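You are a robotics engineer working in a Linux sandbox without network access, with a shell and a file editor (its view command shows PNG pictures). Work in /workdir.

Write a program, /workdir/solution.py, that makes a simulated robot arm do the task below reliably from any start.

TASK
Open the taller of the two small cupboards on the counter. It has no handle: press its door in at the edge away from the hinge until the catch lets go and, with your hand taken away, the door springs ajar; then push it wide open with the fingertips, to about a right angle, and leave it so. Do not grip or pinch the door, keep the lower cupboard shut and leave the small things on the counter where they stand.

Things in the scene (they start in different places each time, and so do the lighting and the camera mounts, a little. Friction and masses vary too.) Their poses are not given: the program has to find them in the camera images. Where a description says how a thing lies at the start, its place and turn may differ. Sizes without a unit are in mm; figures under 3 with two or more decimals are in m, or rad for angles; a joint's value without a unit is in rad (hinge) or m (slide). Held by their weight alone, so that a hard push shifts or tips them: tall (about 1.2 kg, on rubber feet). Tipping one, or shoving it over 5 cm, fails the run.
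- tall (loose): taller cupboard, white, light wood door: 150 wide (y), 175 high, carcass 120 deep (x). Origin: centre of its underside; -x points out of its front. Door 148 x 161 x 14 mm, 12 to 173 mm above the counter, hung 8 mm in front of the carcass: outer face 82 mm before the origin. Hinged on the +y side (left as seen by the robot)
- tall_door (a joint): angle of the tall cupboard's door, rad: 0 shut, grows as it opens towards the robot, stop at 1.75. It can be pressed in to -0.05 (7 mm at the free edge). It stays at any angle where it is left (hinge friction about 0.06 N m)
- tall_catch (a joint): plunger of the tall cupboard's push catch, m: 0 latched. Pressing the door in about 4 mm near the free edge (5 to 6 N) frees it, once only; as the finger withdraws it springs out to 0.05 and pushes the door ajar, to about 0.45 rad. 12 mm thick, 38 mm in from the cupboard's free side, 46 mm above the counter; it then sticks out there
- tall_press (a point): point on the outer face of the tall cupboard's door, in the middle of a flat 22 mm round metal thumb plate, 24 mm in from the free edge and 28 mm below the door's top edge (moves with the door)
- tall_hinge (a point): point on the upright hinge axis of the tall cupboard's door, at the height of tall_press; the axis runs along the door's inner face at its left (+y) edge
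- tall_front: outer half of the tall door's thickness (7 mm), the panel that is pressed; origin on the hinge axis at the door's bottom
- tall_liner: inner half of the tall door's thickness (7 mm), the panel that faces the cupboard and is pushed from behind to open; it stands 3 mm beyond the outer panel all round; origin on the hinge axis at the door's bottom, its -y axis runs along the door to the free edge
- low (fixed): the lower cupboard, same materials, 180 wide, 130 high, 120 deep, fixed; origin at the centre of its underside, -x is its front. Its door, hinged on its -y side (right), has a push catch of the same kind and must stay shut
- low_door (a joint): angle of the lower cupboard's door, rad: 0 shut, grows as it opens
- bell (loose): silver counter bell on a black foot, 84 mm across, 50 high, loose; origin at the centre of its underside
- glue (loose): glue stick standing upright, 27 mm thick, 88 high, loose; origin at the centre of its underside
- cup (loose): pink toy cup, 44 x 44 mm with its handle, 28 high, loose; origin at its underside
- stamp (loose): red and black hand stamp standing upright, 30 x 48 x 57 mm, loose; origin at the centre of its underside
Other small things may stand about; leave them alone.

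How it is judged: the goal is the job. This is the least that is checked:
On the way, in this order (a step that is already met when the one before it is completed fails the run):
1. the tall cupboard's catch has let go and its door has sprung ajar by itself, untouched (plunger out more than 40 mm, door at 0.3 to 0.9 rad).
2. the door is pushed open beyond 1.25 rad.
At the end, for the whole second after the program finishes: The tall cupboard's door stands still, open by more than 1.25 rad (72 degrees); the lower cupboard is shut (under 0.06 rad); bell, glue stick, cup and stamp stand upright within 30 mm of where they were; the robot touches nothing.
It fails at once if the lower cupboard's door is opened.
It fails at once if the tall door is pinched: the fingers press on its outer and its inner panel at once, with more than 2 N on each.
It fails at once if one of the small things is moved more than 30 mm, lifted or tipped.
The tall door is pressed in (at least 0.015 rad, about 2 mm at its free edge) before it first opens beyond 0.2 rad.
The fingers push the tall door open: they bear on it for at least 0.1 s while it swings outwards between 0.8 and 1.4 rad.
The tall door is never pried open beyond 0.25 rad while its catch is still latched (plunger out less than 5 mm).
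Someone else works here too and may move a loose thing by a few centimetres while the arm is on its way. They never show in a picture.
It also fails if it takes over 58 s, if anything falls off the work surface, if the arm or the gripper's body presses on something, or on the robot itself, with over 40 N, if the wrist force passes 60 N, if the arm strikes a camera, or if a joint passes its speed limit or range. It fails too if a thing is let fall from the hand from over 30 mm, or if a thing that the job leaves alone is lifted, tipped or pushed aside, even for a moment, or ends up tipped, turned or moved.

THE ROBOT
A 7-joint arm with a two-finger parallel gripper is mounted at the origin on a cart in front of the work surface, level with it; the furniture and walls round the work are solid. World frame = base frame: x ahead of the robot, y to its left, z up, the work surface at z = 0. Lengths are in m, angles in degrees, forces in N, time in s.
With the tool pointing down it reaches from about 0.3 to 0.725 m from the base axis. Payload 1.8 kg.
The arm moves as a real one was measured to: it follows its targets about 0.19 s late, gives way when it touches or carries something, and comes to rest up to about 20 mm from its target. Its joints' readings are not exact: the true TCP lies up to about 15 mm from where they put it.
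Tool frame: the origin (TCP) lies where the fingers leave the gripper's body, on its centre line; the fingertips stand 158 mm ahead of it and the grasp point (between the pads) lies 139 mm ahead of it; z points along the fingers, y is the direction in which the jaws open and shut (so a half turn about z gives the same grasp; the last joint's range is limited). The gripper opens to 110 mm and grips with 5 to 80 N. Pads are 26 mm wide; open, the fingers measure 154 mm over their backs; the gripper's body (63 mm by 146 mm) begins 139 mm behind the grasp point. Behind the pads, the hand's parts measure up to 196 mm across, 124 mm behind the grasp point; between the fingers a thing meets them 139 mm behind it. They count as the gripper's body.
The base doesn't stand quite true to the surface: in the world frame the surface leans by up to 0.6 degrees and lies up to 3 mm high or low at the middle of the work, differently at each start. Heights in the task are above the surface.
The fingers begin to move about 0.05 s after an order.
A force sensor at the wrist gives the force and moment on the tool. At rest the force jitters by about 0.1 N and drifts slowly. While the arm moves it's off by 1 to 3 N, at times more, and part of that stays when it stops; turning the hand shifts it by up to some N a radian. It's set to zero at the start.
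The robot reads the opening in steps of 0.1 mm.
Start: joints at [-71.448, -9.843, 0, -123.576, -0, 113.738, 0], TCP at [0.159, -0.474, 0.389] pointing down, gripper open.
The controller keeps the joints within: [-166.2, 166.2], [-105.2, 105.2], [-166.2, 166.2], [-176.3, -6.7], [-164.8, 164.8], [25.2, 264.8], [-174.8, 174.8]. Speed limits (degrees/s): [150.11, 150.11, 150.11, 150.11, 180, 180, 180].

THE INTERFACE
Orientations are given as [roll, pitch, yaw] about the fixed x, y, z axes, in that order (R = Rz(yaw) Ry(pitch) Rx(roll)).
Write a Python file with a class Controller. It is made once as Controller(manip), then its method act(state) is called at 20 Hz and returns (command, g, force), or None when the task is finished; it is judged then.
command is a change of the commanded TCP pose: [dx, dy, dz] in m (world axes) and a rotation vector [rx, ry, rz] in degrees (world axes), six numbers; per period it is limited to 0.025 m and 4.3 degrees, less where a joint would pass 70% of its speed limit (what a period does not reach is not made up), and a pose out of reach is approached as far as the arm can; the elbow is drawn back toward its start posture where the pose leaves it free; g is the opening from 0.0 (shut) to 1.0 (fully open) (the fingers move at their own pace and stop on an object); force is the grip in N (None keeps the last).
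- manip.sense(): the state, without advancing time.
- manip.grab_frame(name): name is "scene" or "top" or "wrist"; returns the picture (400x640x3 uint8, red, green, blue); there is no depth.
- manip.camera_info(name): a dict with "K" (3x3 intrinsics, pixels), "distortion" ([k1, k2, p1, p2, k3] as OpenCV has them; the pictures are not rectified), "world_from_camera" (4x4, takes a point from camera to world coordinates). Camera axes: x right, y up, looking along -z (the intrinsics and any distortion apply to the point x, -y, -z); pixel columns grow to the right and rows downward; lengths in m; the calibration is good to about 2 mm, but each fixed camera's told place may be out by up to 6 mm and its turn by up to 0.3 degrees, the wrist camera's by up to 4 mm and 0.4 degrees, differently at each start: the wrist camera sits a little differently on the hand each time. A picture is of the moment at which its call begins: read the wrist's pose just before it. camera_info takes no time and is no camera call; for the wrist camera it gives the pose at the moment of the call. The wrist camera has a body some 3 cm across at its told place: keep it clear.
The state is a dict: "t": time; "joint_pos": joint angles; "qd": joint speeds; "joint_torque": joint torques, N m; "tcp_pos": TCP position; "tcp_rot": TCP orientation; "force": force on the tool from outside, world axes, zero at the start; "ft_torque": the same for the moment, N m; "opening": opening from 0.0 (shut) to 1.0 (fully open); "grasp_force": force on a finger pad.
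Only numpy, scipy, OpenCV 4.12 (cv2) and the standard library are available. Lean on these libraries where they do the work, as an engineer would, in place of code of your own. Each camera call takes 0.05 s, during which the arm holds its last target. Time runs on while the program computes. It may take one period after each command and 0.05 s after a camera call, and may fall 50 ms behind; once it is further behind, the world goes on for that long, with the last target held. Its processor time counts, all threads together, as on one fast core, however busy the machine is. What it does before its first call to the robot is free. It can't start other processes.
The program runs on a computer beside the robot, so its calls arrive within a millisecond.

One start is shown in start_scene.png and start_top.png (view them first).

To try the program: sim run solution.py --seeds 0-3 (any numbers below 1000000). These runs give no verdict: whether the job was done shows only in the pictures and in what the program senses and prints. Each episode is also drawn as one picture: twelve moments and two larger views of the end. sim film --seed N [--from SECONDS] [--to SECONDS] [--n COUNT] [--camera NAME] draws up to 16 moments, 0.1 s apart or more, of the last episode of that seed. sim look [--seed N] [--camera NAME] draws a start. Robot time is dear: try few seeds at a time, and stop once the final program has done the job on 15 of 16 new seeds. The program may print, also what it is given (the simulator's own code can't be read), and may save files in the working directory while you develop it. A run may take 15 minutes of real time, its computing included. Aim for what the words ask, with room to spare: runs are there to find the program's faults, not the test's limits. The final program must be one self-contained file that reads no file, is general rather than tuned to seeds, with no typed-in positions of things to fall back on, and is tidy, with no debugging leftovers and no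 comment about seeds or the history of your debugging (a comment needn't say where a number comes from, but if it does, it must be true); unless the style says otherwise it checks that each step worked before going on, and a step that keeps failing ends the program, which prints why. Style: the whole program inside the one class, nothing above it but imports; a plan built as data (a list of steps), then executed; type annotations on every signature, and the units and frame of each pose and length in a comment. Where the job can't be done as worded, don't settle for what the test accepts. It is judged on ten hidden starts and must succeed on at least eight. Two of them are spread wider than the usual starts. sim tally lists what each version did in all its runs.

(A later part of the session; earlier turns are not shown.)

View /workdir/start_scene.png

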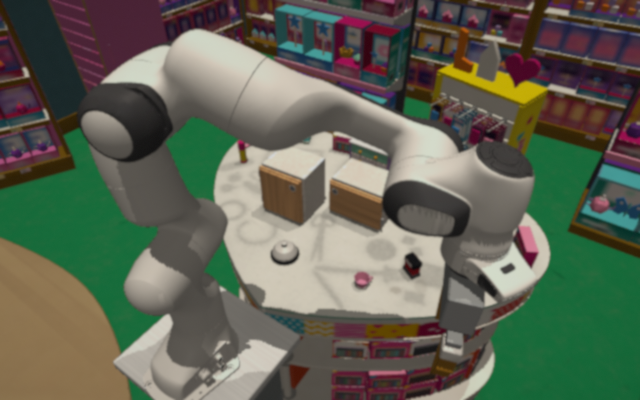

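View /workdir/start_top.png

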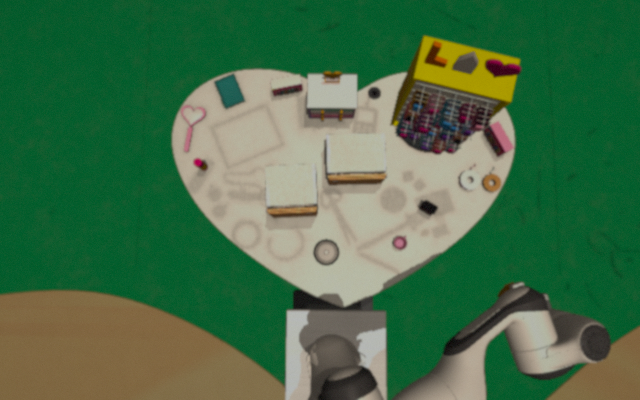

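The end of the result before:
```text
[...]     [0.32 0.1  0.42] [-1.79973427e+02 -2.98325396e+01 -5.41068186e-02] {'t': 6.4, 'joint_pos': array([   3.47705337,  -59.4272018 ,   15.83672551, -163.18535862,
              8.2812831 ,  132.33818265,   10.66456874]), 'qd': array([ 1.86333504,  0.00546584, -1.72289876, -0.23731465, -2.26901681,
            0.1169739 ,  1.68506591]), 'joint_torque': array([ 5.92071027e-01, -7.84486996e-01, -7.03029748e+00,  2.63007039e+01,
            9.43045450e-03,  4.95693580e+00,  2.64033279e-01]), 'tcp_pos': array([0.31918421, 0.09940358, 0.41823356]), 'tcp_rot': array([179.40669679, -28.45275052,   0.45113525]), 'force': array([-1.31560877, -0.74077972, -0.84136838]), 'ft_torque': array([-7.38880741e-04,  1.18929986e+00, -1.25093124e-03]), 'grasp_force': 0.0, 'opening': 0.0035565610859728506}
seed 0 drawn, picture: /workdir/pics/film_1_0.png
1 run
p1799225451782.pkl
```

```bash
cd /workdir; python3 -c "
import cv2,numpy as np,pickle,glob
from scipy.spatial.transform import Rotation as Ro
np.set_printoptions(precision=4,suppress=True)
fr,log=pickle.load(open(glob.glob('d/p*')[0],'rb'))
im=[f[3][...,::-1] for f in fr]
cv2.imwrite('a.png',np.vstack([np.hstack([im[3],im[4]]),np.hstack([im[6],im[7]])]))
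cv2.imwrite('b.png',cv2.resize(im[6],None,fx=2,fy=2,interpolation=cv2.INTER_CUBIC))
for n,st,ci,_ in fr:
  if n=='wrist':
    T=np.eye(4);T[:3,:3]=Ro.from_euler('xyz',st['tcp_rot'],degrees=True).as_matrix();T[:3,3]=st['tcp_pos'];print(np.linalg.inv(T)@ci['world_from_camera'])
for st,p,r in log[::3]: print(round(st['t'],2),p,(st['tcp_pos']-p)*1000,(Ro.from_euler('xyz',st['tcp_rot'],degrees=True)*Ro.from_rotvec(r).inv()).as_rotvec(degrees=True),st['force'])
"
```

View /workdir/a.png

View /workdir/b.png

```text
[[ 0.      0.9675  0.253   0.0846]
 [ 1.      0.     -0.0003 -0.0112]
 [-0.0003  0.253  -0.9675 -0.0642]
 [ 0.      0.      0.      1.    ]]
[[-0.      0.9674  0.2531  0.0846]
 [ 1.      0.0001 -0.0003 -0.0112]
 [-0.0003  0.2531 -0.9674 -0.0642]
 [ 0.      0.      0.      1.    ]]
[[-0.      0.9674  0.2531  0.0846]
 [ 1.      0.0001 -0.0003 -0.0112]
 [-0.0003  0.2531 -0.9674 -0.0642]
 [ 0.      0.      0.      1.    ]]
0.0 [ 0.1591 -0.4727  0.3876] [-0.2618 -0.5604 -0.074 ] [-0.      0.     -0.0845] [0. 0. 0.]
0.3 [ 0.1629 -0.4647  0.3886] [-4.0216 -8.6113 -1.1386] [-0.0014 -0.001  -1.297 ] [-0.0831 -0.0444 -0.0241]
0.45 [ 0.1706 -0.4481  0.3908] [-10.3554 -24.34    -3.9788] [ 0.0647  0.0479 -3.578 ] [-0.3207 -0.411   0.6182]
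0.6 [ 0.1819 -0.4241  0.394 ] [-14.8293 -41.9229  -8.6956] [ 0.2308  0.2096 -5.6304] [-1.4437 -0.9404 -0.3557]
0.75 [ 0.1959 -0.3939  0.398 ] [-17.2378 -56.2323 -11.6685] [ 0.1454  0.393  -7.2199] [-2.5695 -2.086   0.5107]
0.9 [ 0.2123 -0.3589  0.4026] [-19.1096 -65.7092 -11.9405] [ 0.0343  0.6867 -8.4551] [-1.5007 -1.6571 -0.6829]
1.05 [ 0.2304 -0.3202  0.4077] [-20.3874 -71.3047 -10.8517] [-0.0071  0.7711 -9.4392] [-0.584  -0.0115  0.5937]
1.2 [ 0.2496 -0.279   0.4132] [-21.2577 -74.1874  -9.9026] [ -0.0412   0.7742 -10.1468] [ 0.7229  1.1874 -0.5759]
1.35 [ 0.2694 -0.2366  0.4188] [-21.7587 -74.855   -9.462 ] [ -0.1039   0.7633 -10.5718] [-1.7106  1.5615 -2.5632]
1.5 [ 0.2892 -0.1943  0.4244] [-21.9    -73.5047  -9.1937] [ -0.2305   0.7116 -10.7114] [-0.0569  1.3632 -0.0701]
1.65 [ 0.3085 -0.1531  0.4298] [-21.7776 -70.2912  -8.8743] [ -0.4236   0.5878 -10.5607] [-0.635   0.9305  1.9272]
1.8 [ 0.3266 -0.1144  0.4349] [-21.3147 -65.4236  -8.4296] [ -0.6434   0.3774 -10.1195] [-2.4057  0.9943 -0.5102]
1.95 [ 0.3429 -0.0793  0.4395] [-20.7112 -59.0577  -8.9999] [-0.8535  0.0851 -9.3959] [ 1.0597 -0.2696 -0.6565]
2.1 [ 0.357  -0.0492  0.4435] [-20.3425 -51.2273 -11.0909] [-1.0155 -0.159  -8.3003] [-1.3757  0.075   1.0248]
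2.25 [ 0.3682 -0.0252  0.4467] [-19.718  -41.9682 -10.2633] [-1.2364 -0.562  -6.8496] [-0.5713 -0.2058  1.2237]
2.4 [ 0.376  -0.0086  0.4489] [-17.0973 -31.2621  -7.7484] [-1.3745 -0.9243 -4.975 ] [-1.4394 -0.3409 -0.9331]
2.55 [ 0.3797 -0.0006  0.4499] [-11.9165 -18.8919  -5.7617] [-1.1794 -1.006  -2.7589] [-1.6829 -0.0382  0.0724]
2.7 [0.38 0.   0.45] [-5.4517 -5.9891 -4.7387] [-0.7778 -0.8623 -0.5685] [-1.5775  0.452  -0.705 ]
2.85 [0.38 0.   0.45] [-1.9209  0.4244 -5.0533] [-0.3585 -0.6578  0.3126] [-1.2367 -0.8584  0.2219]
3.0 [0.38 0.   0.45] [-1.2229  0.928  -5.1444] [ 0.0695 -0.571   0.4561] [-1.6319 -1.1103 -0.0143]
3.15 [0.38 0.   0.45] [-1.5233 -0.0126 -4.824 ] [ 0.2193 -0.5344  0.4518] [-1.3805 -0.8948 -0.3739]
3.3 [0.38 0.   0.45] [-1.8695 -0.0722 -4.5026] [ 0.2629 -0.5014  0.4589] [-1.4742 -0.8969 -0.1815]
3.45 [0.38 0.   0.45] [-2.1513  0.2459 -4.3432] [ 0.2763 -0.4487  0.4748] [-1.7069 -0.7755  0.0347]
3.6 [0.38 0.   0.45] [-2.357   0.3925 -4.3017] [ 0.2935 -0.3891  0.4823] [-1.8222 -0.6209 -0.3328]
3.9 [0.3783 0.0028 0.4492] [-0.9025 -2.2071 -3.5521] [0.3686 0.5487 0.4986] [-1.5887 -0.9135 -0.2889]
4.05 [0.3738 0.0104 0.4469] [ 3.552  -8.9987 -1.0469] [0.4154 2.8114 0.4842] [-1.6123 -1.0631 -0.1003]
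4.2 [0.367  0.0216 0.4435] [ 10.9791 -15.7691   2.6488] [0.5307 5.6741 0.5242] [-0.8448 -1.7487  0.7488]
4.35 [0.3589 0.0352 0.4394] [ 19.0885 -20.9536   4.8911] [0.1918 7.6599 0.6178] [-1.0393 -1.6703 -0.8928]
4.5 [0.35  0.05  0.435] [ 23.1047 -24.2502   6.0774] [-0.3926  8.8455  0.7018] [-1.1528 -0.8696 -0.8128]
4.65 [0.3411 0.0648 0.4306] [ 23.5088 -25.32     7.3483] [-0.628   9.187   0.7534] [-0.7609 -1.1537 -0.6372]
4.8 [0.333  0.0784 0.4265] [ 21.6683 -23.4166   7.7828] [-0.7335  8.8172  0.7801] [-2.1164 -1.4261 -0.9728]
4.95 [0.3262 0.0896 0.4231] [ 18.2465 -19.5006   6.7771] [-0.9037  7.8413  0.7499] [-1.1992 -0.4701 -0.3786]
5.1 [0.3217 0.0972 0.4208] [ 13.5541 -14.4621   4.6299] [-1.0472  6.271   0.6732] [-2.8355 -0.3075 -1.7587]
5.25 [0.32 0.1  0.42] [ 7.6604 -8.1323  1.7575] [-1.1104  4.1031  0.6022] [-1.6469 -1.8182 -0.3239]
5.4 [0.32 0.1  0.42] [ 2.4036 -3.3711 -0.7009] [-1.0372  2.2982  0.5355] [-2.131   0.0774 -1.4867]
5.55 [0.32 0.1  0.42] [ 0.1066 -2.6252 -1.5775] [-0.883   1.6694  0.4504] [-1.557  -0.8062 -0.3722]
5.7 [0.32 0.1  0.42] [-0.0056 -2.6073 -1.7165] [-0.799   1.5144  0.3438] [-1.4068 -0.9216 -0.6453]
5.85 [0.32 0.1  0.42] [-0.0095 -2.2515 -1.7074] [-0.7127  1.4653  0.2692] [-1.2307 -0.9183 -0.7787]
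6.0 [0.32 0.1  0.42] [-0.2373 -1.3931 -1.781 ] [-0.6116  1.4438  0.2438] [-0.9597 -0.6014 -0.3628]
6.15 [0.32 0.1  0.42] [-0.5076 -0.5898 -1.8889] [-0.5456  1.423   0.2318] [-1.3738 -0.6138 -0.7422]
```

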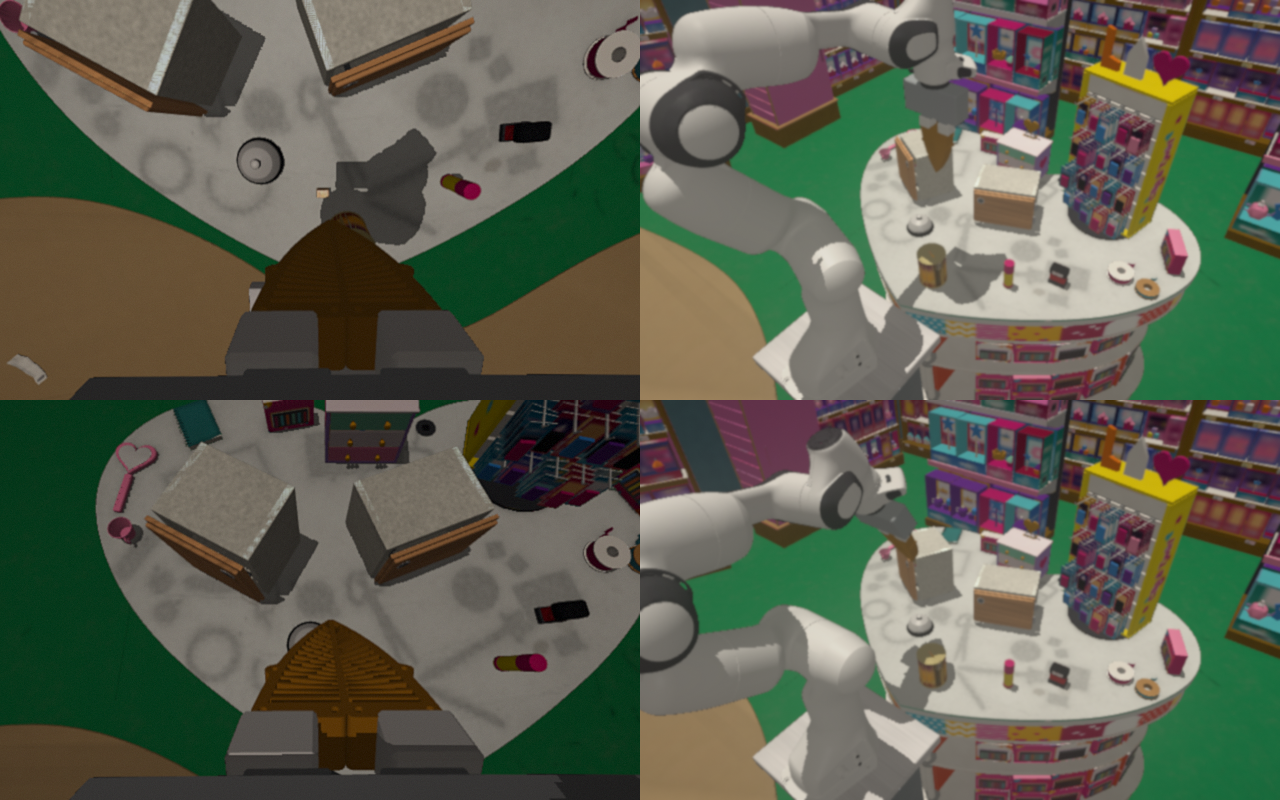

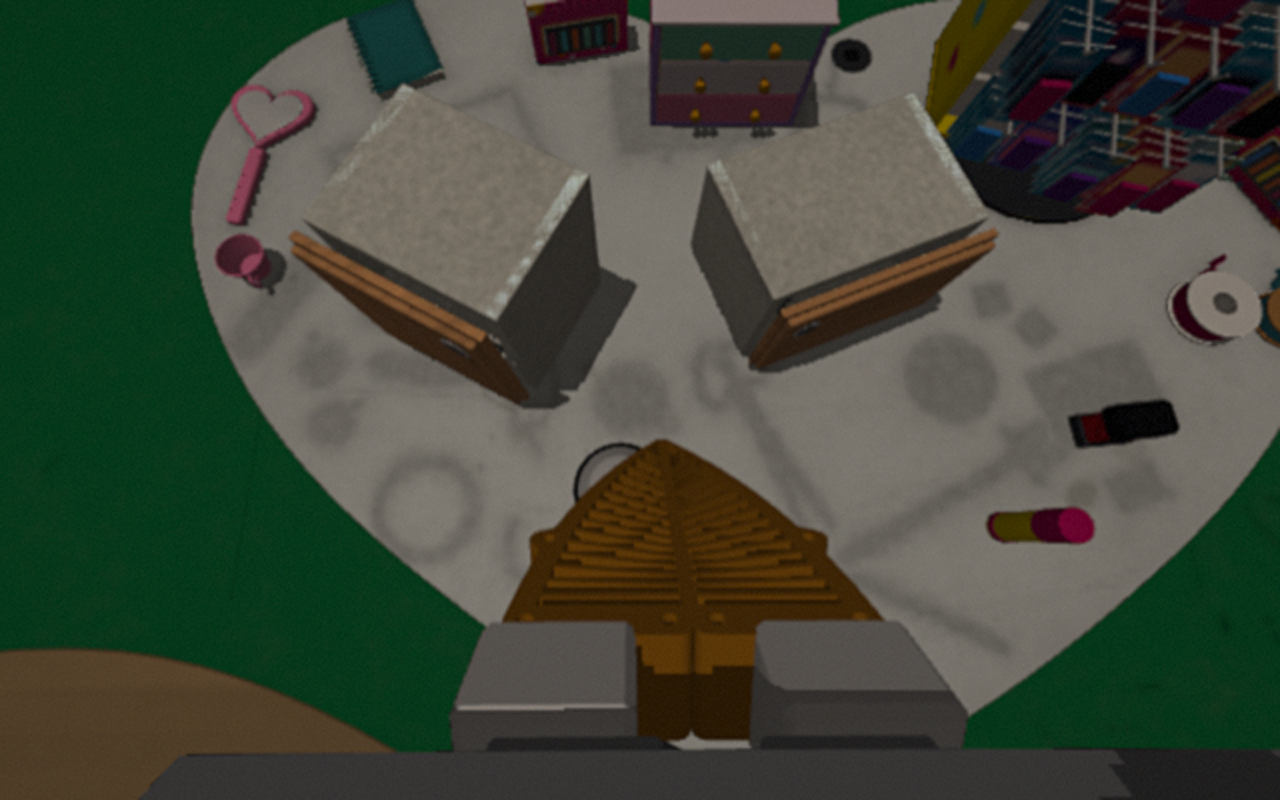

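```bash
cd /workdir; cat > t1.py <<'E'
import cv2,numpy as np,pickle,glob
fr,log=pickle.load(open(glob.glob('d/p*')[0],'rb'))
ims=[cv2.imread(f'pics/look_{i}.png')[...,::-1] for i in (1,3,5,7,9,11)]
rows=[]
for im in ims:
    c=im[100:260,170:450].astype(np.float32)
    w=np.median(c.reshape(-1,3),0); print(w)
    l=np.log((c+8)/(w+8))
    rb=l[...,0]-l[...,2]; gb=l[...,1]-l[...,2]
    a=np.dstack([rb]*3)*300; m=((rb>.25)&(gb>.3*rb)&(gb<.85*rb))
    rows.append(np.hstack([c[...,::-1],np.clip(a,0,255),np.dstack([m]*3)*255]))
cv2.imwrite('a.png',cv2.resize(np.vstack(rows).astype(np.uint8),None,fx=1.6,fy=1.6))
im=fr[6][3]
for p in [(200,148),(215,180),(255,185),(440,140),(430,165),(330,260),(300,290),(210,100),(280,150),(300,155),(60,380),(545,263),(515,263)]:
    c=im[p[1],p[0]].astype(float); print(p,c,np.log((c[0]+8)/(c[2]+8)),np.log((c[1]+8)/(c[2]+8)))
E
python3 t1.py
cat > kin.py <<'E'
import numpy as np
from scipy.spatial.transform import Rotation as Ro
from scipy.optimize import least_squares
DH=[(0,.333,0),(0,0,-90),(0,.316,90),(.0825,0,90),(-.0825,.384,-90),(0,0,90),(.088,0,90)]
def fk(q,L=0):
    T=np.eye(4)
    for (a,d,al),t in zip(DH,np.radians(q)):
        al=np.radians(al);ca,sa,c,s=np.cos(al),np.sin(al),np.cos(t),np.sin(t)
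        T=T@np.array([[c,-s,0,a],[s*ca,c*ca,-sa,-d*sa],[s*sa,c*sa,ca,d*ca],[0,0,0,1]])
    T[:3,3]+=T[:3,2]*L
    return T
if __name__=='__main__':
    q0=np.array([-71.448,-9.843,0,-123.576,0,113.738,0]);T=fk(q0);print(T);L=T[2,3]-.389;print(L)
    def ik(tip,yaw,tilt):
        R=Ro.from_euler('xyz',[180,-tilt,yaw],degrees=True)
        f=lambda q:np.r_[(fk(q,L+.158)[:3,3]-tip)*100,(Ro.from_matrix(fk(q)[:3,:3])*R.inv()).as_rotvec()*30,.001*q[2]]
        r=least_squares(f,np.array([0,-10,0,-130,0,120,-yaw]));return r.x.round(0),round(r.cost,4)
    for cx in(.48,.53,.72):
      for tilt in(10,20,30):
        for d,z in((.21,.22),(.12,.145)):
            print(cx,tilt,d,z,ik([cx-d,0,z],0,tilt))
E
python3 kin.py
```

View /workdir/a.png

```text
[183. 173. 152.]
[183. 168. 140.]
[187. 174. 153.]
[186. 175. 159.]
[186. 191. 190.]
[182. 187. 178.]
(200, 148) [121.  81.  48.] 0.8344607136265229 0.46328467899699055
(215, 180) [96. 92. 86.] 0.10109611687136881 0.06187540371808745
(255, 185) [47. 34. 24.] 0.5415972824327444 0.27193371548364176
(440, 140) [85. 56. 34.] 0.7949298748698876 0.4212134650763035
(430, 165) [50. 47. 44.] 0.109199291964992 0.05608946665104358
(330, 260) [66. 39.  5.] 1.739115735742633 1.285198244248522
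(300, 290) [59. 34.  2.] 1.9021075263969205 1.4350845252893227
(210, 100) [120. 113. 101.] 0.16068238169047352 0.10444266336759739
(280, 150) [43. 40. 36.] 0.14763599880606468 0.0870113769896297
(300, 155) [55. 52. 50.] 0.08269171584511341 0.033901551675681416
(60, 380) [78. 62. 40.] 0.5831462853456169 0.377294231141468
(545, 263) [103.   4.  45.] 0.7392382877602124 -1.4853852637641216
(515, 263) [57. 31. 12.] 1.1786549963416462 0.6678293725756554
[[ 3.18165196e-01 -9.48035288e-01  2.77651512e-05  1.59081130e-01]
 [-9.48035285e-01 -3.18165197e-01 -8.27316859e-05 -4.74013267e-01]
 [ 8.72664625e-05  1.20661985e-16 -9.99999996e-01  5.79432030e-01]
 [ 0.00000000e+00  0.00000000e+00  0.00000000e+00  1.00000000e+00]]
0.19043202962069705
0.48 10 0.21 0.22 (array([   0.,  -70.,    0., -168.,   -0.,  108.,    0.]), np.float64(0.0))
0.48 10 0.12 0.145 (array([   0.,  -42.,    0., -167.,   -0.,  135.,    0.]), np.float64(0.0))
0.48 20 0.21 0.22 (array([   0.,  -88.,    0., -177.,   -0.,  108.,    0.]), np.float64(0.0))
0.48 20 0.12 0.145 (array([   0.,  -54.,   -0., -178.,   -0.,  143.,    0.]), np.float64(0.0))
0.48 30 0.21 0.22 (array([   0., -113.,    0., -186.,   -0.,  103.,    0.]), np.float64(0.0))
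0.48 30 0.12 0.145 (array([   0.,  -68.,   -0., -189.,   -0.,  150.,    0.]), np.float64(0.0))
0.53 10 0.21 0.22 (array([   0.,  -57.,   -0., -163.,   -0.,  116.,    0.]), np.float64(0.0))
0.53 10 0.12 0.145 (array([   0.,  -30.,   -0., -159.,   -0.,  138.,    0.]), np.float64(0.0))
0.53 20 0.21 0.22 (array([   0.,  -72.,    0., -173.,   -0.,  121.,    0.]), np.float64(0.0))
0.53 20 0.12 0.145 (array([   0.,  -39.,   -0., -170.,   -0.,  151.,    0.]), np.float64(0.0))
0.53 30 0.21 0.22 (array([   0.,  -91.,    0., -183.,   -0.,  122.,    0.]), np.float64(0.0))
0.53 30 0.12 0.145 (array([   0.,  -47.,   -0., -181.,   -0.,  164.,    0.]), np.float64(0.0))
0.72 10 0.21 0.22 (array([   0.,  -17.,    0., -136.,   -0.,  129.,    0.]), np.float64(0.0))
0.72 10 0.12 0.145 (array([   0.,    3.,    0., -125.,   -0.,  138.,    0.]), np.float64(0.0))
0.72 20 0.21 0.22 (array([   0.,  -25.,   -0., -148.,   -0.,  142.,    0.]), np.float64(0.0))
0.72 20 0.12 0.145 (array([   0.,   -3.,    0., -137.,   -0.,  155.,    0.]), np.float64(0.0))
0.72 30 0.21 0.22 (array([   0.,  -32.,    0., -159.,   -0.,  157.,    0.]), np.float64(0.0))
0.72 30 0.12 0.145 (array([   0.,   -6.,    0., -148.,   -0.,  172.,    0.]), np.float64(0.0))
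```

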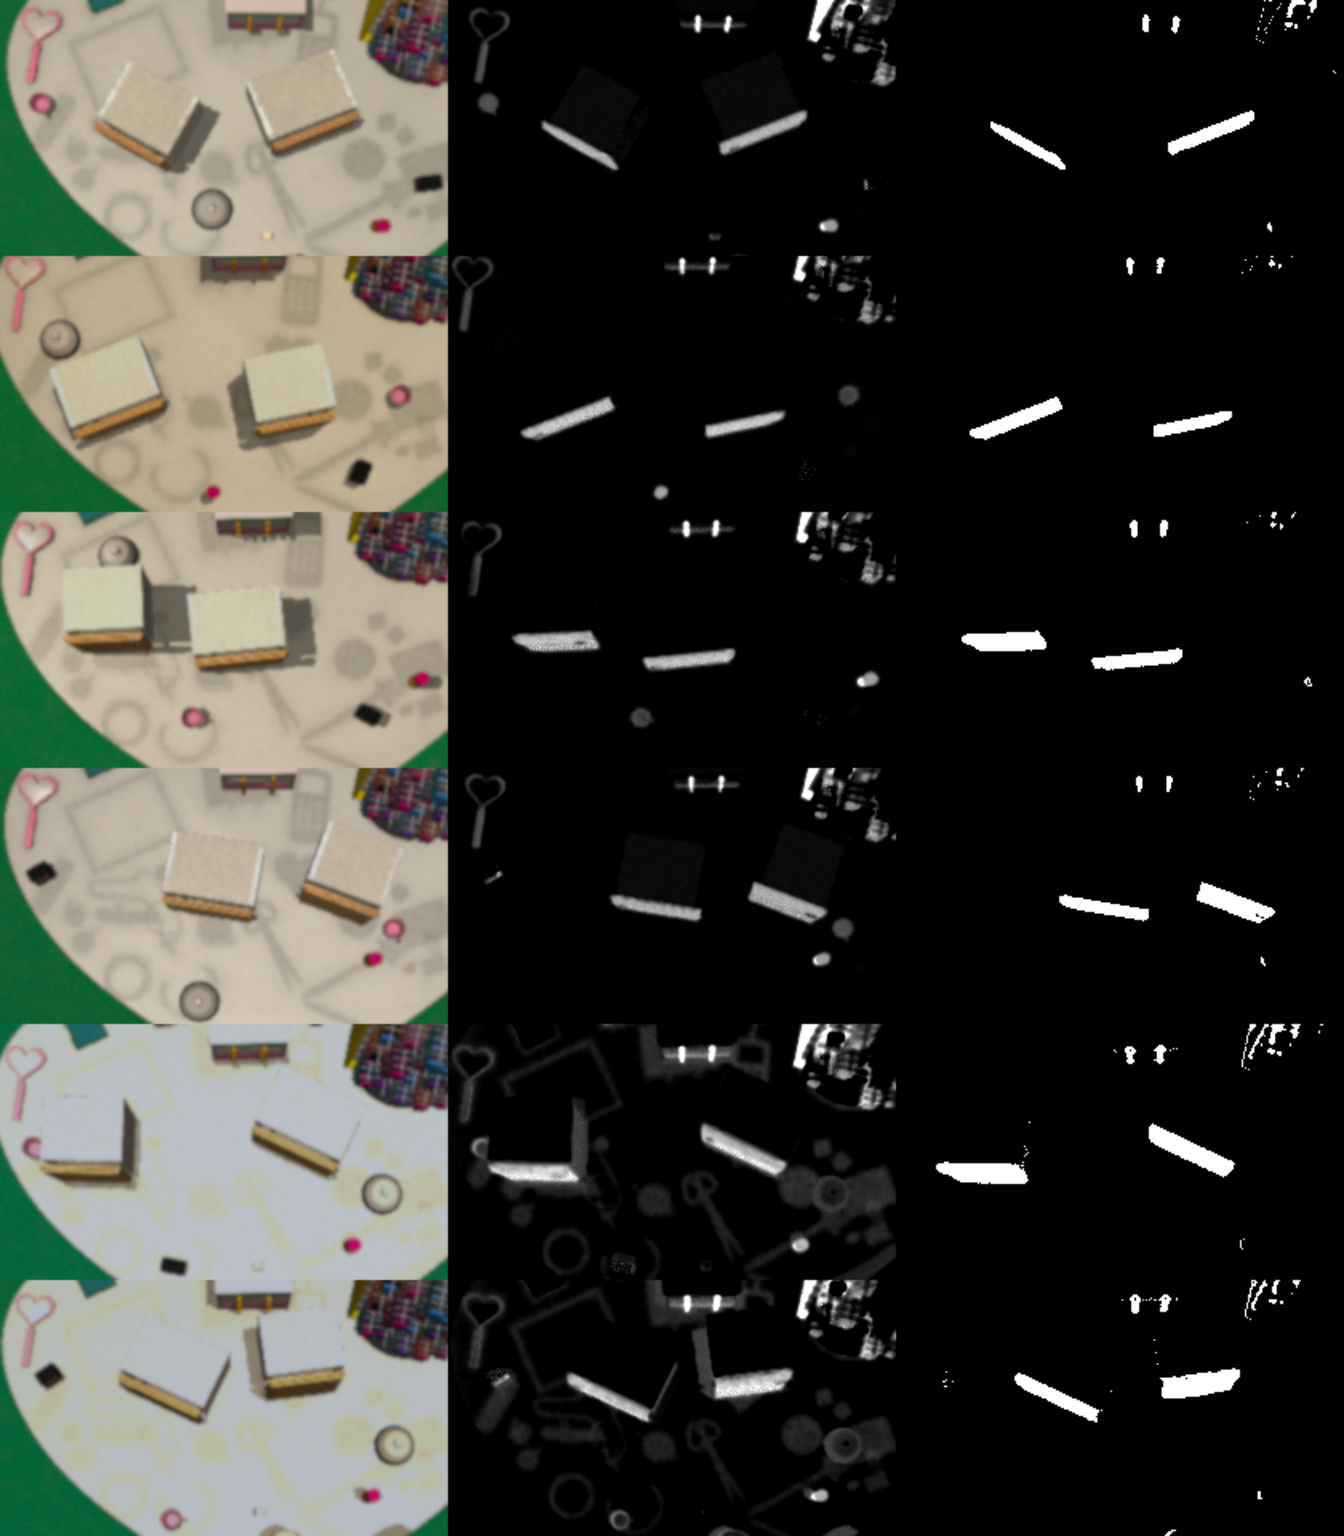

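```bash
cd /workdir; cat > solution.py <<'E'
from collections import Counter
from typing import Any, Callable, Generator, NamedTuple, Optional

import cv2
import numpy as np
from scipy.ndimage import binary_fill_holes, map_coordinates
from scipy.optimize import least_squares
from scipy.spatial.transform import Rotation


class Controller:
    """Opens the taller cupboard: press its door, let it spring ajar, push it wide from behind.

    Units are m, rad, N and s throughout, unless a comment says otherwise.
    World frame: the robot's base, x ahead, y left, z up.
    Door frame: origin on the hinge axis at counter level, x out of the door's inner face,
        -y along the door to its free edge, z up.
    Door pose: [x, y, z, heading] of the door frame in the world. Opening lowers the heading.
    Hand pose: [x, y, z, yaw, tilt]: the point between the shut fingertips in the world, the
        turn of the tool's x axis about world z, and the fingers' lean from straight down
        towards that axis.
    """

    Motion = Generator[np.ndarray, None, Any]  # yields one command per period

    class Step(NamedTuple):
        name: str
        run: Callable  # makes a Motion that raises StepFailed if the step did not work
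        retry_from: str  # the step to go back to in that case

    class View(NamedTuple):
        """One picture, reduced to what is needed for fitting a door to it."""
        wood: np.ndarray  # bool per pixel: has the colour of the doors
        usable: np.ndarray  # bool per pixel: not hidden by the hand
        edge_distance: np.ndarray  # pixels to the wood's outline, negative inside it
        camera: dict  # calibration at the moment of the picture

    class StepFailed(Exception):
        """A step did not have the effect it should."""

    PERIOD = 0.05  # s
    TIME_LIMIT = 54.0  # s, no step is begun after this
    MAX_FAILURES = 3  # of any one step

    # Doors, m in the door frame: (width, height of the top edge).
    TALL_DOOR = (0.148, 0.173)
    LOW_DOOR = (0.178, 0.128)
    DOOR_BOTTOM = 0.012
    DOOR_THICKNESS = 0.014
    LINER_RIM = 0.003  # the inner panel stands this far beyond the outer one
    CARCASS_GAP = 0.008  # between the shut door and the carcass
    THUMB_PLATE = (-0.014, -0.124, 0.145)

    # The hand with shut fingers, m in the tool frame.
    FINGER_LENGTH = 0.158
    FINGER_HALF_WIDTH = 0.013
    HAND_OUTLINE = ((0.016, 0.008, 0.162), (0.018, 0.044, 0.070), (0.034, 0.100, 0.020))

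    # Places of the fingertips, m in the door frame.
    LOOKOUT = (-0.125, -0.074, 0.235)  # of the shut door; clear of the door's swing
    STANDOFF = 0.035  # before the thumb plate
    PUSH_RADIUS = 0.122  # from the hinge axis
    PUSH_HEIGHT = 0.147
    CLEAR_HEIGHT = 0.215  # passes over both cupboards
    TILT = np.radians(14.0)  # only the very tips meet the thumb plate

    PRESS_SPEED = 0.010  # m/s
    TOUCH_FORCE = 2.0  # N
    PRESS_FORCE = 7.5  # N
    PRESS_DEPTH = 0.006  # m beyond the first touch
    BUMP_FORCE = 6.0  # N, ends any other move
    AJAR_ANGLE = 0.28  # rad, least opening that shows the catch has let go
    OPEN_ANGLE = np.pi / 2  # rad
    OPEN_TOLERANCE = 0.17  # rad

    def __init__(self, manip: Any) -> None:
        self.manip = manip
        self.state = manip.sense()
        self.goal = self.hand_pose()  # hand pose being asked for
        self.trim = np.zeros(3)  # m, world: added to the goal to cancel the arm's sag
        self.sent = self.tcp_target()  # TCP position (m, world) and rotation last commanded
        self.forces = [np.zeros(3)] * 3  # N, world: the latest wrist readings
        self.shut = np.zeros(4)  # door pose of the tall door when shut
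        self.angle = 0.0  # rad, the tall door's opening as last seen
        self.failures = Counter()
        self.plan = [
            self.Step("find the cupboard", self.find_cupboard, "find the cupboard"),
            self.Step("look at the door", self.look_at_door, "find the cupboard"),
            self.Step("line up", self.line_up, "look at the door"),
            self.Step("press", self.press, "look at the door"),
            self.Step("let it spring", self.let_spring, "look at the door"),
            self.Step("reach behind", self.reach_behind, "let it spring"),
            self.Step("push open", self.push_open, "let it spring"),
            self.Step("check it is open", self.check_open, "reach behind"),
        ]
        self.motion = self.execute()

    def act(self, state: dict) -> Optional[tuple[np.ndarray, float, float]]:
        self.state = state
        self.forces = self.forces[1:] + [np.asarray(state["force"])]
        command = next(self.motion, None)
        return None if command is None else (command, 0.0, 20.0)  # fingers shut throughout

    def execute(self) -> Motion:
        """Runs the plan, going back after a failed step, until it is done or hopeless."""
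        names = [step.name for step in self.plan]
        index = 0
        while index < len(self.plan):
            step = self.plan[index]
            if self.state["t"] > self.TIME_LIMIT:
                print(f"Giving up: no time left for '{step.name}'.")
                return
            try:
                yield from step.run()
                index += 1
            except self.StepFailed as reason:
                print(f"Step '{step.name}' failed at {self.state['t']:.1f} s: {reason}.")
                self.failures[step.name] += 1
                yield from self.rise()
                if self.failures[step.name] >= self.MAX_FAILURES:
                    print(f"Giving up: '{step.name}' keeps failing.")
                    return
                index = names.index(step.retry_from)
        print(f"Done: the door stands open by {np.degrees(self.angle):.0f} degrees.")

    # ---------------------------------------------------------------- steps

    def find_cupboard(self) -> Motion:
        """Picks out the tall door in the top picture, by its size."""
        if self.failures:
            yield from self.swing(self.parked)
        self.parked = self.goal.copy()  # hand pose that leaves the top camera's view free
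        view = self.take_view("top")
        headings = np.radians(np.arange(-70.0, 71.0, 10.0))
        found = []
        for pixel in self.wood_patches(view):
            (tall_match, pose), (low_match, _) = (
                self.fit_door(view, door, self.guesses_at(view, door, pixel, headings), 0.001)
                for door in (self.TALL_DOOR, self.LOW_DOOR))
            if tall_match > max(low_match, 0.6):
                found.append((tall_match, pose))
        if not found:
            raise self.StepFailed("the top camera shows no door of the right size")
        self.shut = found[int(np.argmax([match for match, _ in found]))][1]

    def look_at_door(self) -> Motion:
        """Measures the door with the wrist camera, which shares the fingertips' errors."""
        yield from self.swing(self.hand_at(self.shut, self.LOOKOUT, self.TILT))
        yield from self.settle(0.006)
        self.shut = self.see_door(-0.3, 0.3)

    def line_up(self) -> Motion:
        """Brings the fingertips before the thumb plate, following the cupboard if it moved."""
        for _ in range(3):
            yield from self.move(self.before_plate(self.STANDOFF), 0.12)
            yield from self.settle(0.002)
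            self.shut = self.see_door(-0.3, 0.3)
            start = self.before_plate(self.STANDOFF)
            if np.linalg.norm(start[:3] - self.goal[:3]) < 0.012:
                return
        raise self.StepFailed("the door does not stay where it was seen")

    def press(self) -> Motion:
        """Creeps into the thumb plate until the door has given way, then backs off."""
        yield from self.move(self.before_plate(0.012), 0.05)
        yield from self.settle(0.0015)
        inward = self.to_world(self.shut, (1.0, 0.0, 0.0)) - self.shut[:3]
        rest_force, start = self.force(), self.hand_pose()[:3]
        touched_at, pressed = None, False
        for _ in range(round(0.05 / self.PRESS_SPEED / self.PERIOD)):
            self.goal[:3] += inward * self.PRESS_SPEED * self.PERIOD
            yield self.command()
            push = (rest_force - self.force()) @ inward
            travel = (self.hand_pose()[:3] - start) @ inward
            if push < self.TOUCH_FORCE:
                touched_at = travel
            pressed = push > self.PRESS_FORCE or travel - touched_at > self.PRESS_DEPTH
            if pressed:
                break
        yield from self.move(self.before_plate(0.085), 0.20, guarded=False)
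        if not pressed:
            raise self.StepFailed("the fingertips did not meet the door")

    def let_spring(self) -> Motion:
        """Watches from out of the door's way that it stands ajar."""
        yield from self.move(self.hand_at(self.shut, self.LOOKOUT, self.TILT), 0.15)
        yield from self.settle(0.006)
        self.measure_opening()
        if self.angle < self.AJAR_ANGLE:
            raise self.StepFailed(f"the door is open by only {self.angle:.2f} rad")

    def reach_behind(self) -> Motion:
        """Lowers the fingertips midway between the door's free end and the carcass."""
        gap = self.CARCASS_GAP + self.PUSH_RADIUS * np.sin(self.angle)
        behind = min(gap / (1.0 + np.cos(self.angle)) - 0.003, 0.032)
        yield from self.move(self.behind_door(self.angle, behind, self.CLEAR_HEIGHT), 0.15)
        yield from self.move(self.behind_door(self.angle, behind, self.TALL_DOOR[1] + 0.015), 0.08)
        yield from self.settle(0.002)
        yield from self.move(self.behind_door(self.angle, behind, self.PUSH_HEIGHT), 0.04)
        yield from self.settle(0.004)

    def push_open(self) -> Motion:
        """Carries the door round its hinge with the side of the fingertips, then lifts out."""
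        arc = [self.behind_door(angle, self.FINGER_HALF_WIDTH, self.PUSH_HEIGHT)
               for angle in np.linspace(self.angle + 0.1, self.OPEN_ANGLE, 30)]
        yield from self.follow(arc, 0.05)
        yield from self.settle(0.003)
        yield from self.move(self.behind_door(self.OPEN_ANGLE, 0.03, self.PUSH_HEIGHT), 0.05)
        yield from self.rise()

    def check_open(self) -> Motion:
        """Looks down on the door from well above it."""
        lookout = self.hand_at(self.shut, (-0.165, -0.06, 0.28), self.TILT)
        yield from self.move(lookout, 0.15)
        yield from self.settle(0.006)
        self.measure_opening()
        if self.angle < self.OPEN_ANGLE - self.OPEN_TOLERANCE:
            raise self.StepFailed(f"the door is open by only {self.angle:.2f} rad")

    # ---------------------------------------------------------------- geometry

    @staticmethod
    def to_world(pose: np.ndarray, points: Any) -> np.ndarray:
        """Takes points (m) from the door frame at a door pose to the world."""
        return Rotation.from_rotvec([0.0, 0.0, pose[3]]).apply(points) + pose[:3]

    def door_at(self, angle: float) -> np.ndarray:
        """Door pose of the tall door when open by angle (rad)."""
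        return self.shut - [0.0, 0.0, 0.0, angle]

    def hand_at(self, pose: np.ndarray, point: Any, tilt: float) -> np.ndarray:
        """Hand pose square to the door, fingertips at point (m, door frame), leaning by tilt."""
        return np.r_[self.to_world(pose, point), pose[3], tilt]

    def before_plate(self, distance: float) -> np.ndarray:
        """Hand pose with the fingertips' leading edge at distance (m) from the thumb plate."""
        point = np.subtract(self.THUMB_PLATE, (distance + self.FINGER_HALF_WIDTH, 0.0, 0.0))
        return self.hand_at(self.shut, point, self.TILT)

    def behind_door(self, angle: float, distance: float, height: float) -> np.ndarray:
        """Upright hand pose at distance (m) from the inner face of the door open by angle."""
        pose = self.hand_at(self.door_at(angle), (distance, -self.PUSH_RADIUS, height), 0.0)
        pose[3] = max(pose[3], np.arctan2(pose[1], pose[0]) - np.radians(140.0))  # last joint's range
        return pose

    # ---------------------------------------------------------------- motion

    def tool_rotation(self) -> Rotation:
        return Rotation.from_euler("xyz", self.state["tcp_rot"], degrees=True)

    def hand_pose(self) -> np.ndarray:
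        """The hand pose as the joints read it."""
        tip = self.state["tcp_pos"] + self.tool_rotation().apply([0.0, 0.0, self.FINGER_LENGTH])
        _, pitch, yaw = np.radians(self.state["tcp_rot"])
        return np.r_[tip, yaw, -pitch]

    def force(self) -> np.ndarray:
        """Smoothed force on the tool (N, world)."""
        return np.mean(self.forces, axis=0)

    def tcp_target(self) -> tuple[np.ndarray, Rotation]:
        """TCP position (m, world) and rotation that put the fingertips on the goal."""
        rotation = Rotation.from_euler("xyz", [np.pi, -self.goal[4], self.goal[3]])
        return self.goal[:3] + self.trim - rotation.apply([0.0, 0.0, self.FINGER_LENGTH]), rotation

    def command(self) -> np.ndarray:
        """Change of the commanded TCP pose (m and degrees, world axes) that reaches the goal."""
        (old_position, old_rotation), (position, rotation) = self.sent, self.tcp_target()
        self.sent = position, rotation
        return np.r_[position - old_position, (rotation * old_rotation.inv()).as_rotvec(degrees=True)]

    def follow(self, poses: list[np.ndarray], speed: float, guarded: bool = True) -> Motion:
        """Runs smoothly through hand poses at a mean speed (m/s); if guarded, stops at a bump."""
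        path = np.array([self.goal, *poses])
        turn_length = 0.12  # m of path that one rad of turning counts as
        legs = np.linalg.norm(np.diff(path, axis=0) * [1, 1, 1, turn_length, turn_length], axis=1)
        along = np.r_[0.0, np.cumsum(legs)]
        periods = max(int(np.ceil(along[-1] / speed / self.PERIOD)), 6)
        rest_force = self.force()
        for phase in np.linspace(0.0, np.pi, periods + 1)[1:]:
            distance = along[-1] * (1.0 - np.cos(phase)) / 2.0
            self.goal = np.array([np.interp(distance, along, column) for column in path.T])
            yield self.command()
            bump = np.linalg.norm(self.force() - rest_force)
            if guarded and bump > self.BUMP_FORCE:
                raise self.StepFailed(f"the hand met something with {bump:.1f} N")

    def move(self, pose: np.ndarray, speed: float, guarded: bool = True) -> Motion:
        """Goes straight to a hand pose at a mean speed (m/s)."""
        yield from self.follow([pose], speed, guarded)

    def swing(self, pose: np.ndarray) -> Motion:
        """Goes to a hand pose on an arc round the base, high above the counter."""
        ends = [np.r_[np.hypot(*p[:2]), np.arctan2(p[1], p[0]), p[2:]] for p in (self.goal, pose)]
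        path = np.linspace(*ends, 20)
        path[:, 2] += 0.04 * np.sin(np.linspace(0.0, np.pi, 20)) * min(abs(ends[1][1] - ends[0][1]), 1.0)
        path[:, :2] = path[:, :1] * np.c_[np.cos(path[:, 1]), np.sin(path[:, 1])]
        yield from self.follow(list(path[1:]), 0.22, guarded=False)

    def rise(self) -> Motion:
        """Lifts the fingertips straight up until they clear the cupboards."""
        pose = self.goal.copy()
        pose[2] = max(pose[2], self.shut[2] + self.CLEAR_HEIGHT)
        yield from self.move(pose, 0.10, guarded=False)

    def settle(self, tolerance: float) -> Motion:
        """Lets the arm catch up, then trims until the fingertips rest within tolerance (m)."""
        for _ in range(6):
            yield self.command()
        for _ in range(30):
            before = self.hand_pose()[:3]
            self.trim = np.clip(self.trim + 0.12 * (self.goal[:3] - before), -0.03, 0.03)
            yield self.command()
            tip = self.hand_pose()[:3]
            error = np.linalg.norm(self.goal[:3] - tip)
            if error < tolerance and np.linalg.norm(tip - before) < 0.0004:
                return
        if error > tolerance + 0.006:
            raise self.StepFailed(f"the hand stays {error * 1000:.0f} mm from its goal")

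    # ---------------------------------------------------------------- vision

    def take_view(self, name: str) -> View:
        """Takes a picture and marks the wood in it, by hue relative to the grey things."""
        self.state = self.manip.sense()
        camera = self.manip.camera_info(name)
        picture = self.manip.grab_frame(name)
        level = np.log(cv2.GaussianBlur(picture.astype(np.float32), (0, 0), 0.7) + 8.0)
        tint = level[..., :2] - level[..., 2:]  # red and green over blue, free of shading
        grey = (np.abs(tint).max(axis=2) < 0.4) & (picture[..., 1] > 50)
        red, green = np.moveaxis(tint - np.median(tint[grey][::7], axis=0), 2, 0)
        hidden = np.zeros(picture.shape[:2], np.uint8)
        if name == "wrist":
            outline = np.vstack([self.HAND_OUTLINE, np.multiply(self.HAND_OUTLINE, (1, -1, 1))])
            pixels = self.project(camera, self.tool_rotation().apply(outline) + self.state["tcp_pos"])
            cv2.fillConvexPoly(hidden, cv2.convexHull(np.int32(pixels)), 1)
        wood = (red > 0.33) & (green > 0.25 * red) & (green < red) & (hidden == 0)
        wood = cv2.morphologyEx(np.uint8(binary_fill_holes(wood)), cv2.MORPH_OPEN, np.ones((2, 2)))
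        outside, inside = (cv2.distanceTransform(mask, cv2.DIST_L2, 5) for mask in (1 - wood, wood))
        distance = np.where(wood > 0, 0.5 - inside, outside - 0.5)
        return self.View(wood > 0, hidden == 0, distance, camera)

    @staticmethod
    def project(camera: dict, points: np.ndarray) -> np.ndarray:
        """Pixels (column, row) at which points (m, world) appear."""
        pose = camera["world_from_camera"]
        local = (points - pose[:3, 3]) @ pose[:3, :3] * (1.0, -1.0, -1.0)
        pixels, _ = cv2.projectPoints(local, np.zeros(3), np.zeros(3), camera["K"], camera["distortion"])
        return pixels[:, 0]

    @staticmethod
    def point_at(camera: dict, pixel: np.ndarray, height: float) -> np.ndarray:
        """The point (m, world) at the given height that appears at a pixel."""
        x, y = cv2.undistortPoints(pixel.reshape(1, 1, 2), camera["K"], camera["distortion"]).ravel()
        pose = camera["world_from_camera"]
        ray = pose[:3, :3] @ (x, -y, -1.0)
        return pose[:3, 3] + ray * (height - pose[2, 3]) / ray[2]

    @staticmethod
    def wood_patches(view: View) -> list[np.ndarray]:
        """Centres (pixels) of the patches of wood that are long enough to be a door."""
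        _, _, stats, centres = cv2.connectedComponentsWithStats(np.uint8(view.wood))
        return [centre for (_, _, width, height, area), centre in zip(stats[1:], centres[1:])
                if area > 100 and np.hypot(width, height) > 35]

    def guesses_at(self, view: View, door: tuple[float, float], pixel: np.ndarray,
                   headings: np.ndarray) -> list[np.ndarray]:
        """Door poses, one per heading (rad), that put the door's middle on a pixel."""
        middle = (-self.DOOR_THICKNESS / 2, -door[0] / 2, 0.6 * door[1])
        point = self.point_at(view.camera, pixel, middle[2])
        return [np.r_[point - self.to_world(np.r_[0.0, 0.0, 0.0, heading], middle), heading]
                for heading in headings]

    def silhouette(self, view: View, door: tuple[float, float], pose: np.ndarray) -> np.ndarray:
        """The corners (m, door frame), in order, that outline a door at a door pose."""
        width, top = door
        corners = np.array([
            (x, y, z)
            for x, rim in ((0.0, 0.0), (-self.DOOR_THICKNESS / 2, 0.0), (-self.DOOR_THICKNESS, self.LINER_RIM))
            for y in (-rim, rim - width) for z in (self.DOOR_BOTTOM + rim, top - rim)])
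        pixels = np.float32(self.project(view.camera, self.to_world(pose, corners)))
        return corners[cv2.convexHull(pixels, returnPoints=False).ravel()]

    def match(self, view: View, door: tuple[float, float], pose: np.ndarray) -> float:
        """Overlap (0 to 1) of a door at a door pose with the wood in and close around it."""
        pixels = self.project(view.camera, self.to_world(pose, self.silhouette(view, door, pose)))
        polygon = np.int32(np.clip(pixels, -2000, 2000).round())
        drawn = np.zeros(view.wood.shape, np.uint8)
        cv2.polylines(drawn, [polygon], True, 1, 20)
        cv2.fillConvexPoly(drawn, polygon, 2)
        door_pixels, wood = (drawn == 2) & view.usable, (drawn > 0) & view.wood
        return np.count_nonzero(door_pixels & wood) / max(np.count_nonzero(door_pixels | wood), 100)

    def fit_door(self, view: View, door: tuple[float, float], guesses: list[np.ndarray],
                 height_spread: float) -> tuple[float, np.ndarray]:
        """Draws the best guess onto the wood's outline; returns its match and its door pose.

        height_spread (m) is how far the counter may seem to lie from the world's z = 0.
        """
        def misfit(pose: np.ndarray, points: np.ndarray) -> np.ndarray:
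            pixels = self.project(view.camera, self.to_world(pose, points))
            distance = map_coordinates(view.edge_distance, pixels.T[::-1], order=1, mode="nearest")
            return np.r_[distance, pose[2] / height_spread]

        pose = guesses[int(np.argmax([self.match(view, door, guess) for guess in guesses]))]
        for outlier_distance in (8.0, 3.0, 1.0):  # pixels
            corners = self.silhouette(view, door, pose)
            sides = zip(corners, np.roll(corners, -1, axis=0))
            points = np.vstack([np.linspace(a, b, 2 + int(np.linalg.norm(b - a) / 0.008)) for a, b in sides])
            pixels = self.project(view.camera, self.to_world(pose, points))
            points = points[map_coordinates(np.uint8(view.usable), pixels.T[::-1], order=0) > 0]
            if len(points) < 15:
                return 0.0, pose
            pose = least_squares(misfit, pose, args=(points,), loss="soft_l1", f_scale=outlier_distance,
                                 x_scale=(0.01, 0.01, 0.01, 0.1), max_nfev=12).x
        return self.match(view, door, pose), pose

    def see_door(self, least: float, most: float) -> np.ndarray:
        """Door pose of the tall door in a wrist picture, given bounds (rad) on its opening."""
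        view = self.take_view("wrist")
        angles = np.arange(least, most + 0.01, 0.1)
        fits = [self.fit_door(view, self.TALL_DOOR, [self.door_at(angle) for angle in angles], 0.01)]
        for pixel in self.wood_patches(view):
            guesses = [guess for guess in self.guesses_at(view, self.TALL_DOOR, pixel, self.shut[3] - angles)
                       if np.linalg.norm(guess[:2] - self.shut[:2]) < 0.10]
            if guesses and fits[0][0] < 0.9:
                fits.append(self.fit_door(view, self.TALL_DOOR, guesses, 0.01))
        match, pose = fits[int(np.argmax([match for match, _ in fits]))]
        if match < 0.7 or abs(pose[2]) > 0.03:
            raise self.StepFailed(f"the wrist camera does not show the door (match {match:.2f})")
        return pose

    def measure_opening(self) -> None:
        """Updates the door's angle and the place of its hinge from a wrist picture."""
        pose = self.see_door(0.0, 1.8)
        self.angle = self.shut[3] - pose[3]
        self.shut[:3] = pose[:3]
E
cat > wrap.py <<'E'


import pickle, time
Base = Controller
class Controller(Base):
    def __init__(s, m):
        s.log=[]; s.views=[]; s.stepname=''
        class M:
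            def sense(_): return m.sense()
            def camera_info(_,n): return m.camera_info(n)
            def grab_frame(_,n):
                s.last=m.grab_frame(n); return s.last
        super().__init__(M())
        def w(st):
            def r():
                s.stepname=st.name
                yield from st.run()
            return st._replace(run=r)
        s.plan=[w(p) for p in s.plan]
    def take_view(s,n):
        v=super().take_view(n); s.views.append(dict(n=n,im=s.last,cam=v.camera,st=s.state,shut=s.shut.copy(),step=s.stepname,fits=[])); return v
    def fit_door(s,v,d,g,h):
        r=super().fit_door(v,d,g,h); s.views[-1]['fits'].append((d,r[0],r[1].copy())); return r
    def see_door(s,a,b):
        p=super().see_door(a,b); print(f"{s.state['t']:.1f}",s.stepname,np.round(p,4),[round(f[1],2) for f in s.views[-1]['fits']]); return p
    def act(s,st):
        r=super().act(st)
        s.log.append((s.stepname,st,s.goal.copy(),s.trim.copy(),s.hand_pose(),s.shut.copy()))
        if r is None:
            pickle.dump((s.views,s.log),open(f'd/r{int(time.time()*1000)}.pkl','wb'))
        return r
E
cat > off.py <<'E'
import pickle,glob,numpy as np,cv2,time
from solution import Controller
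fr,log=pickle.load(open(glob.glob('d/p*')[0],'rb'))
class M:
    i=0
    def sense(s): return fr[s.i][1]
    def camera_info(s,n): return fr[s.i][2]
    def grab_frame(s,n): return fr[s.i][3]
m=M();c=Controller(m);t=time.time();list(c.find_cupboard());print(c.shut,time.time()-t)
m.i=6;t=time.time();p=c.see_door(-.3,.3);print(p,time.time()-t)
v=c.take_view('wrist');print(c.match(v,c.TALL_DOOR,p))
im=fr[6][3][...,::-1].copy();im[~v.usable]//=2
im=cv2.resize(im,None,fx=3,fy=3,interpolation=cv2.INTER_CUBIC)
px=c.project(v.camera,c.to_world(p,c.silhouette(v,c.TALL_DOOR,p)))
cv2.polylines(im,[np.int32(px*3+1)],True,(0,255,0),1)
cv2.circle(im,tuple(np.int32(c.project(v.camera,c.to_world(p,[c.THUMB_PLATE]))[0]*3+1)),2,(0,0,255),-1)
cv2.imwrite('a.png',im[200:1100,300:1500])
E
python3 off.py
```

View /workdir/a.png

```text
[ 5.67474366e-01  3.34482995e-01 -2.69580700e-04 -5.22195080e-01] 0.7054078578948975
[ 0.56500157  0.33448416 -0.00634612 -0.49834307] 0.09742903709411621
0.9248011569052784
```

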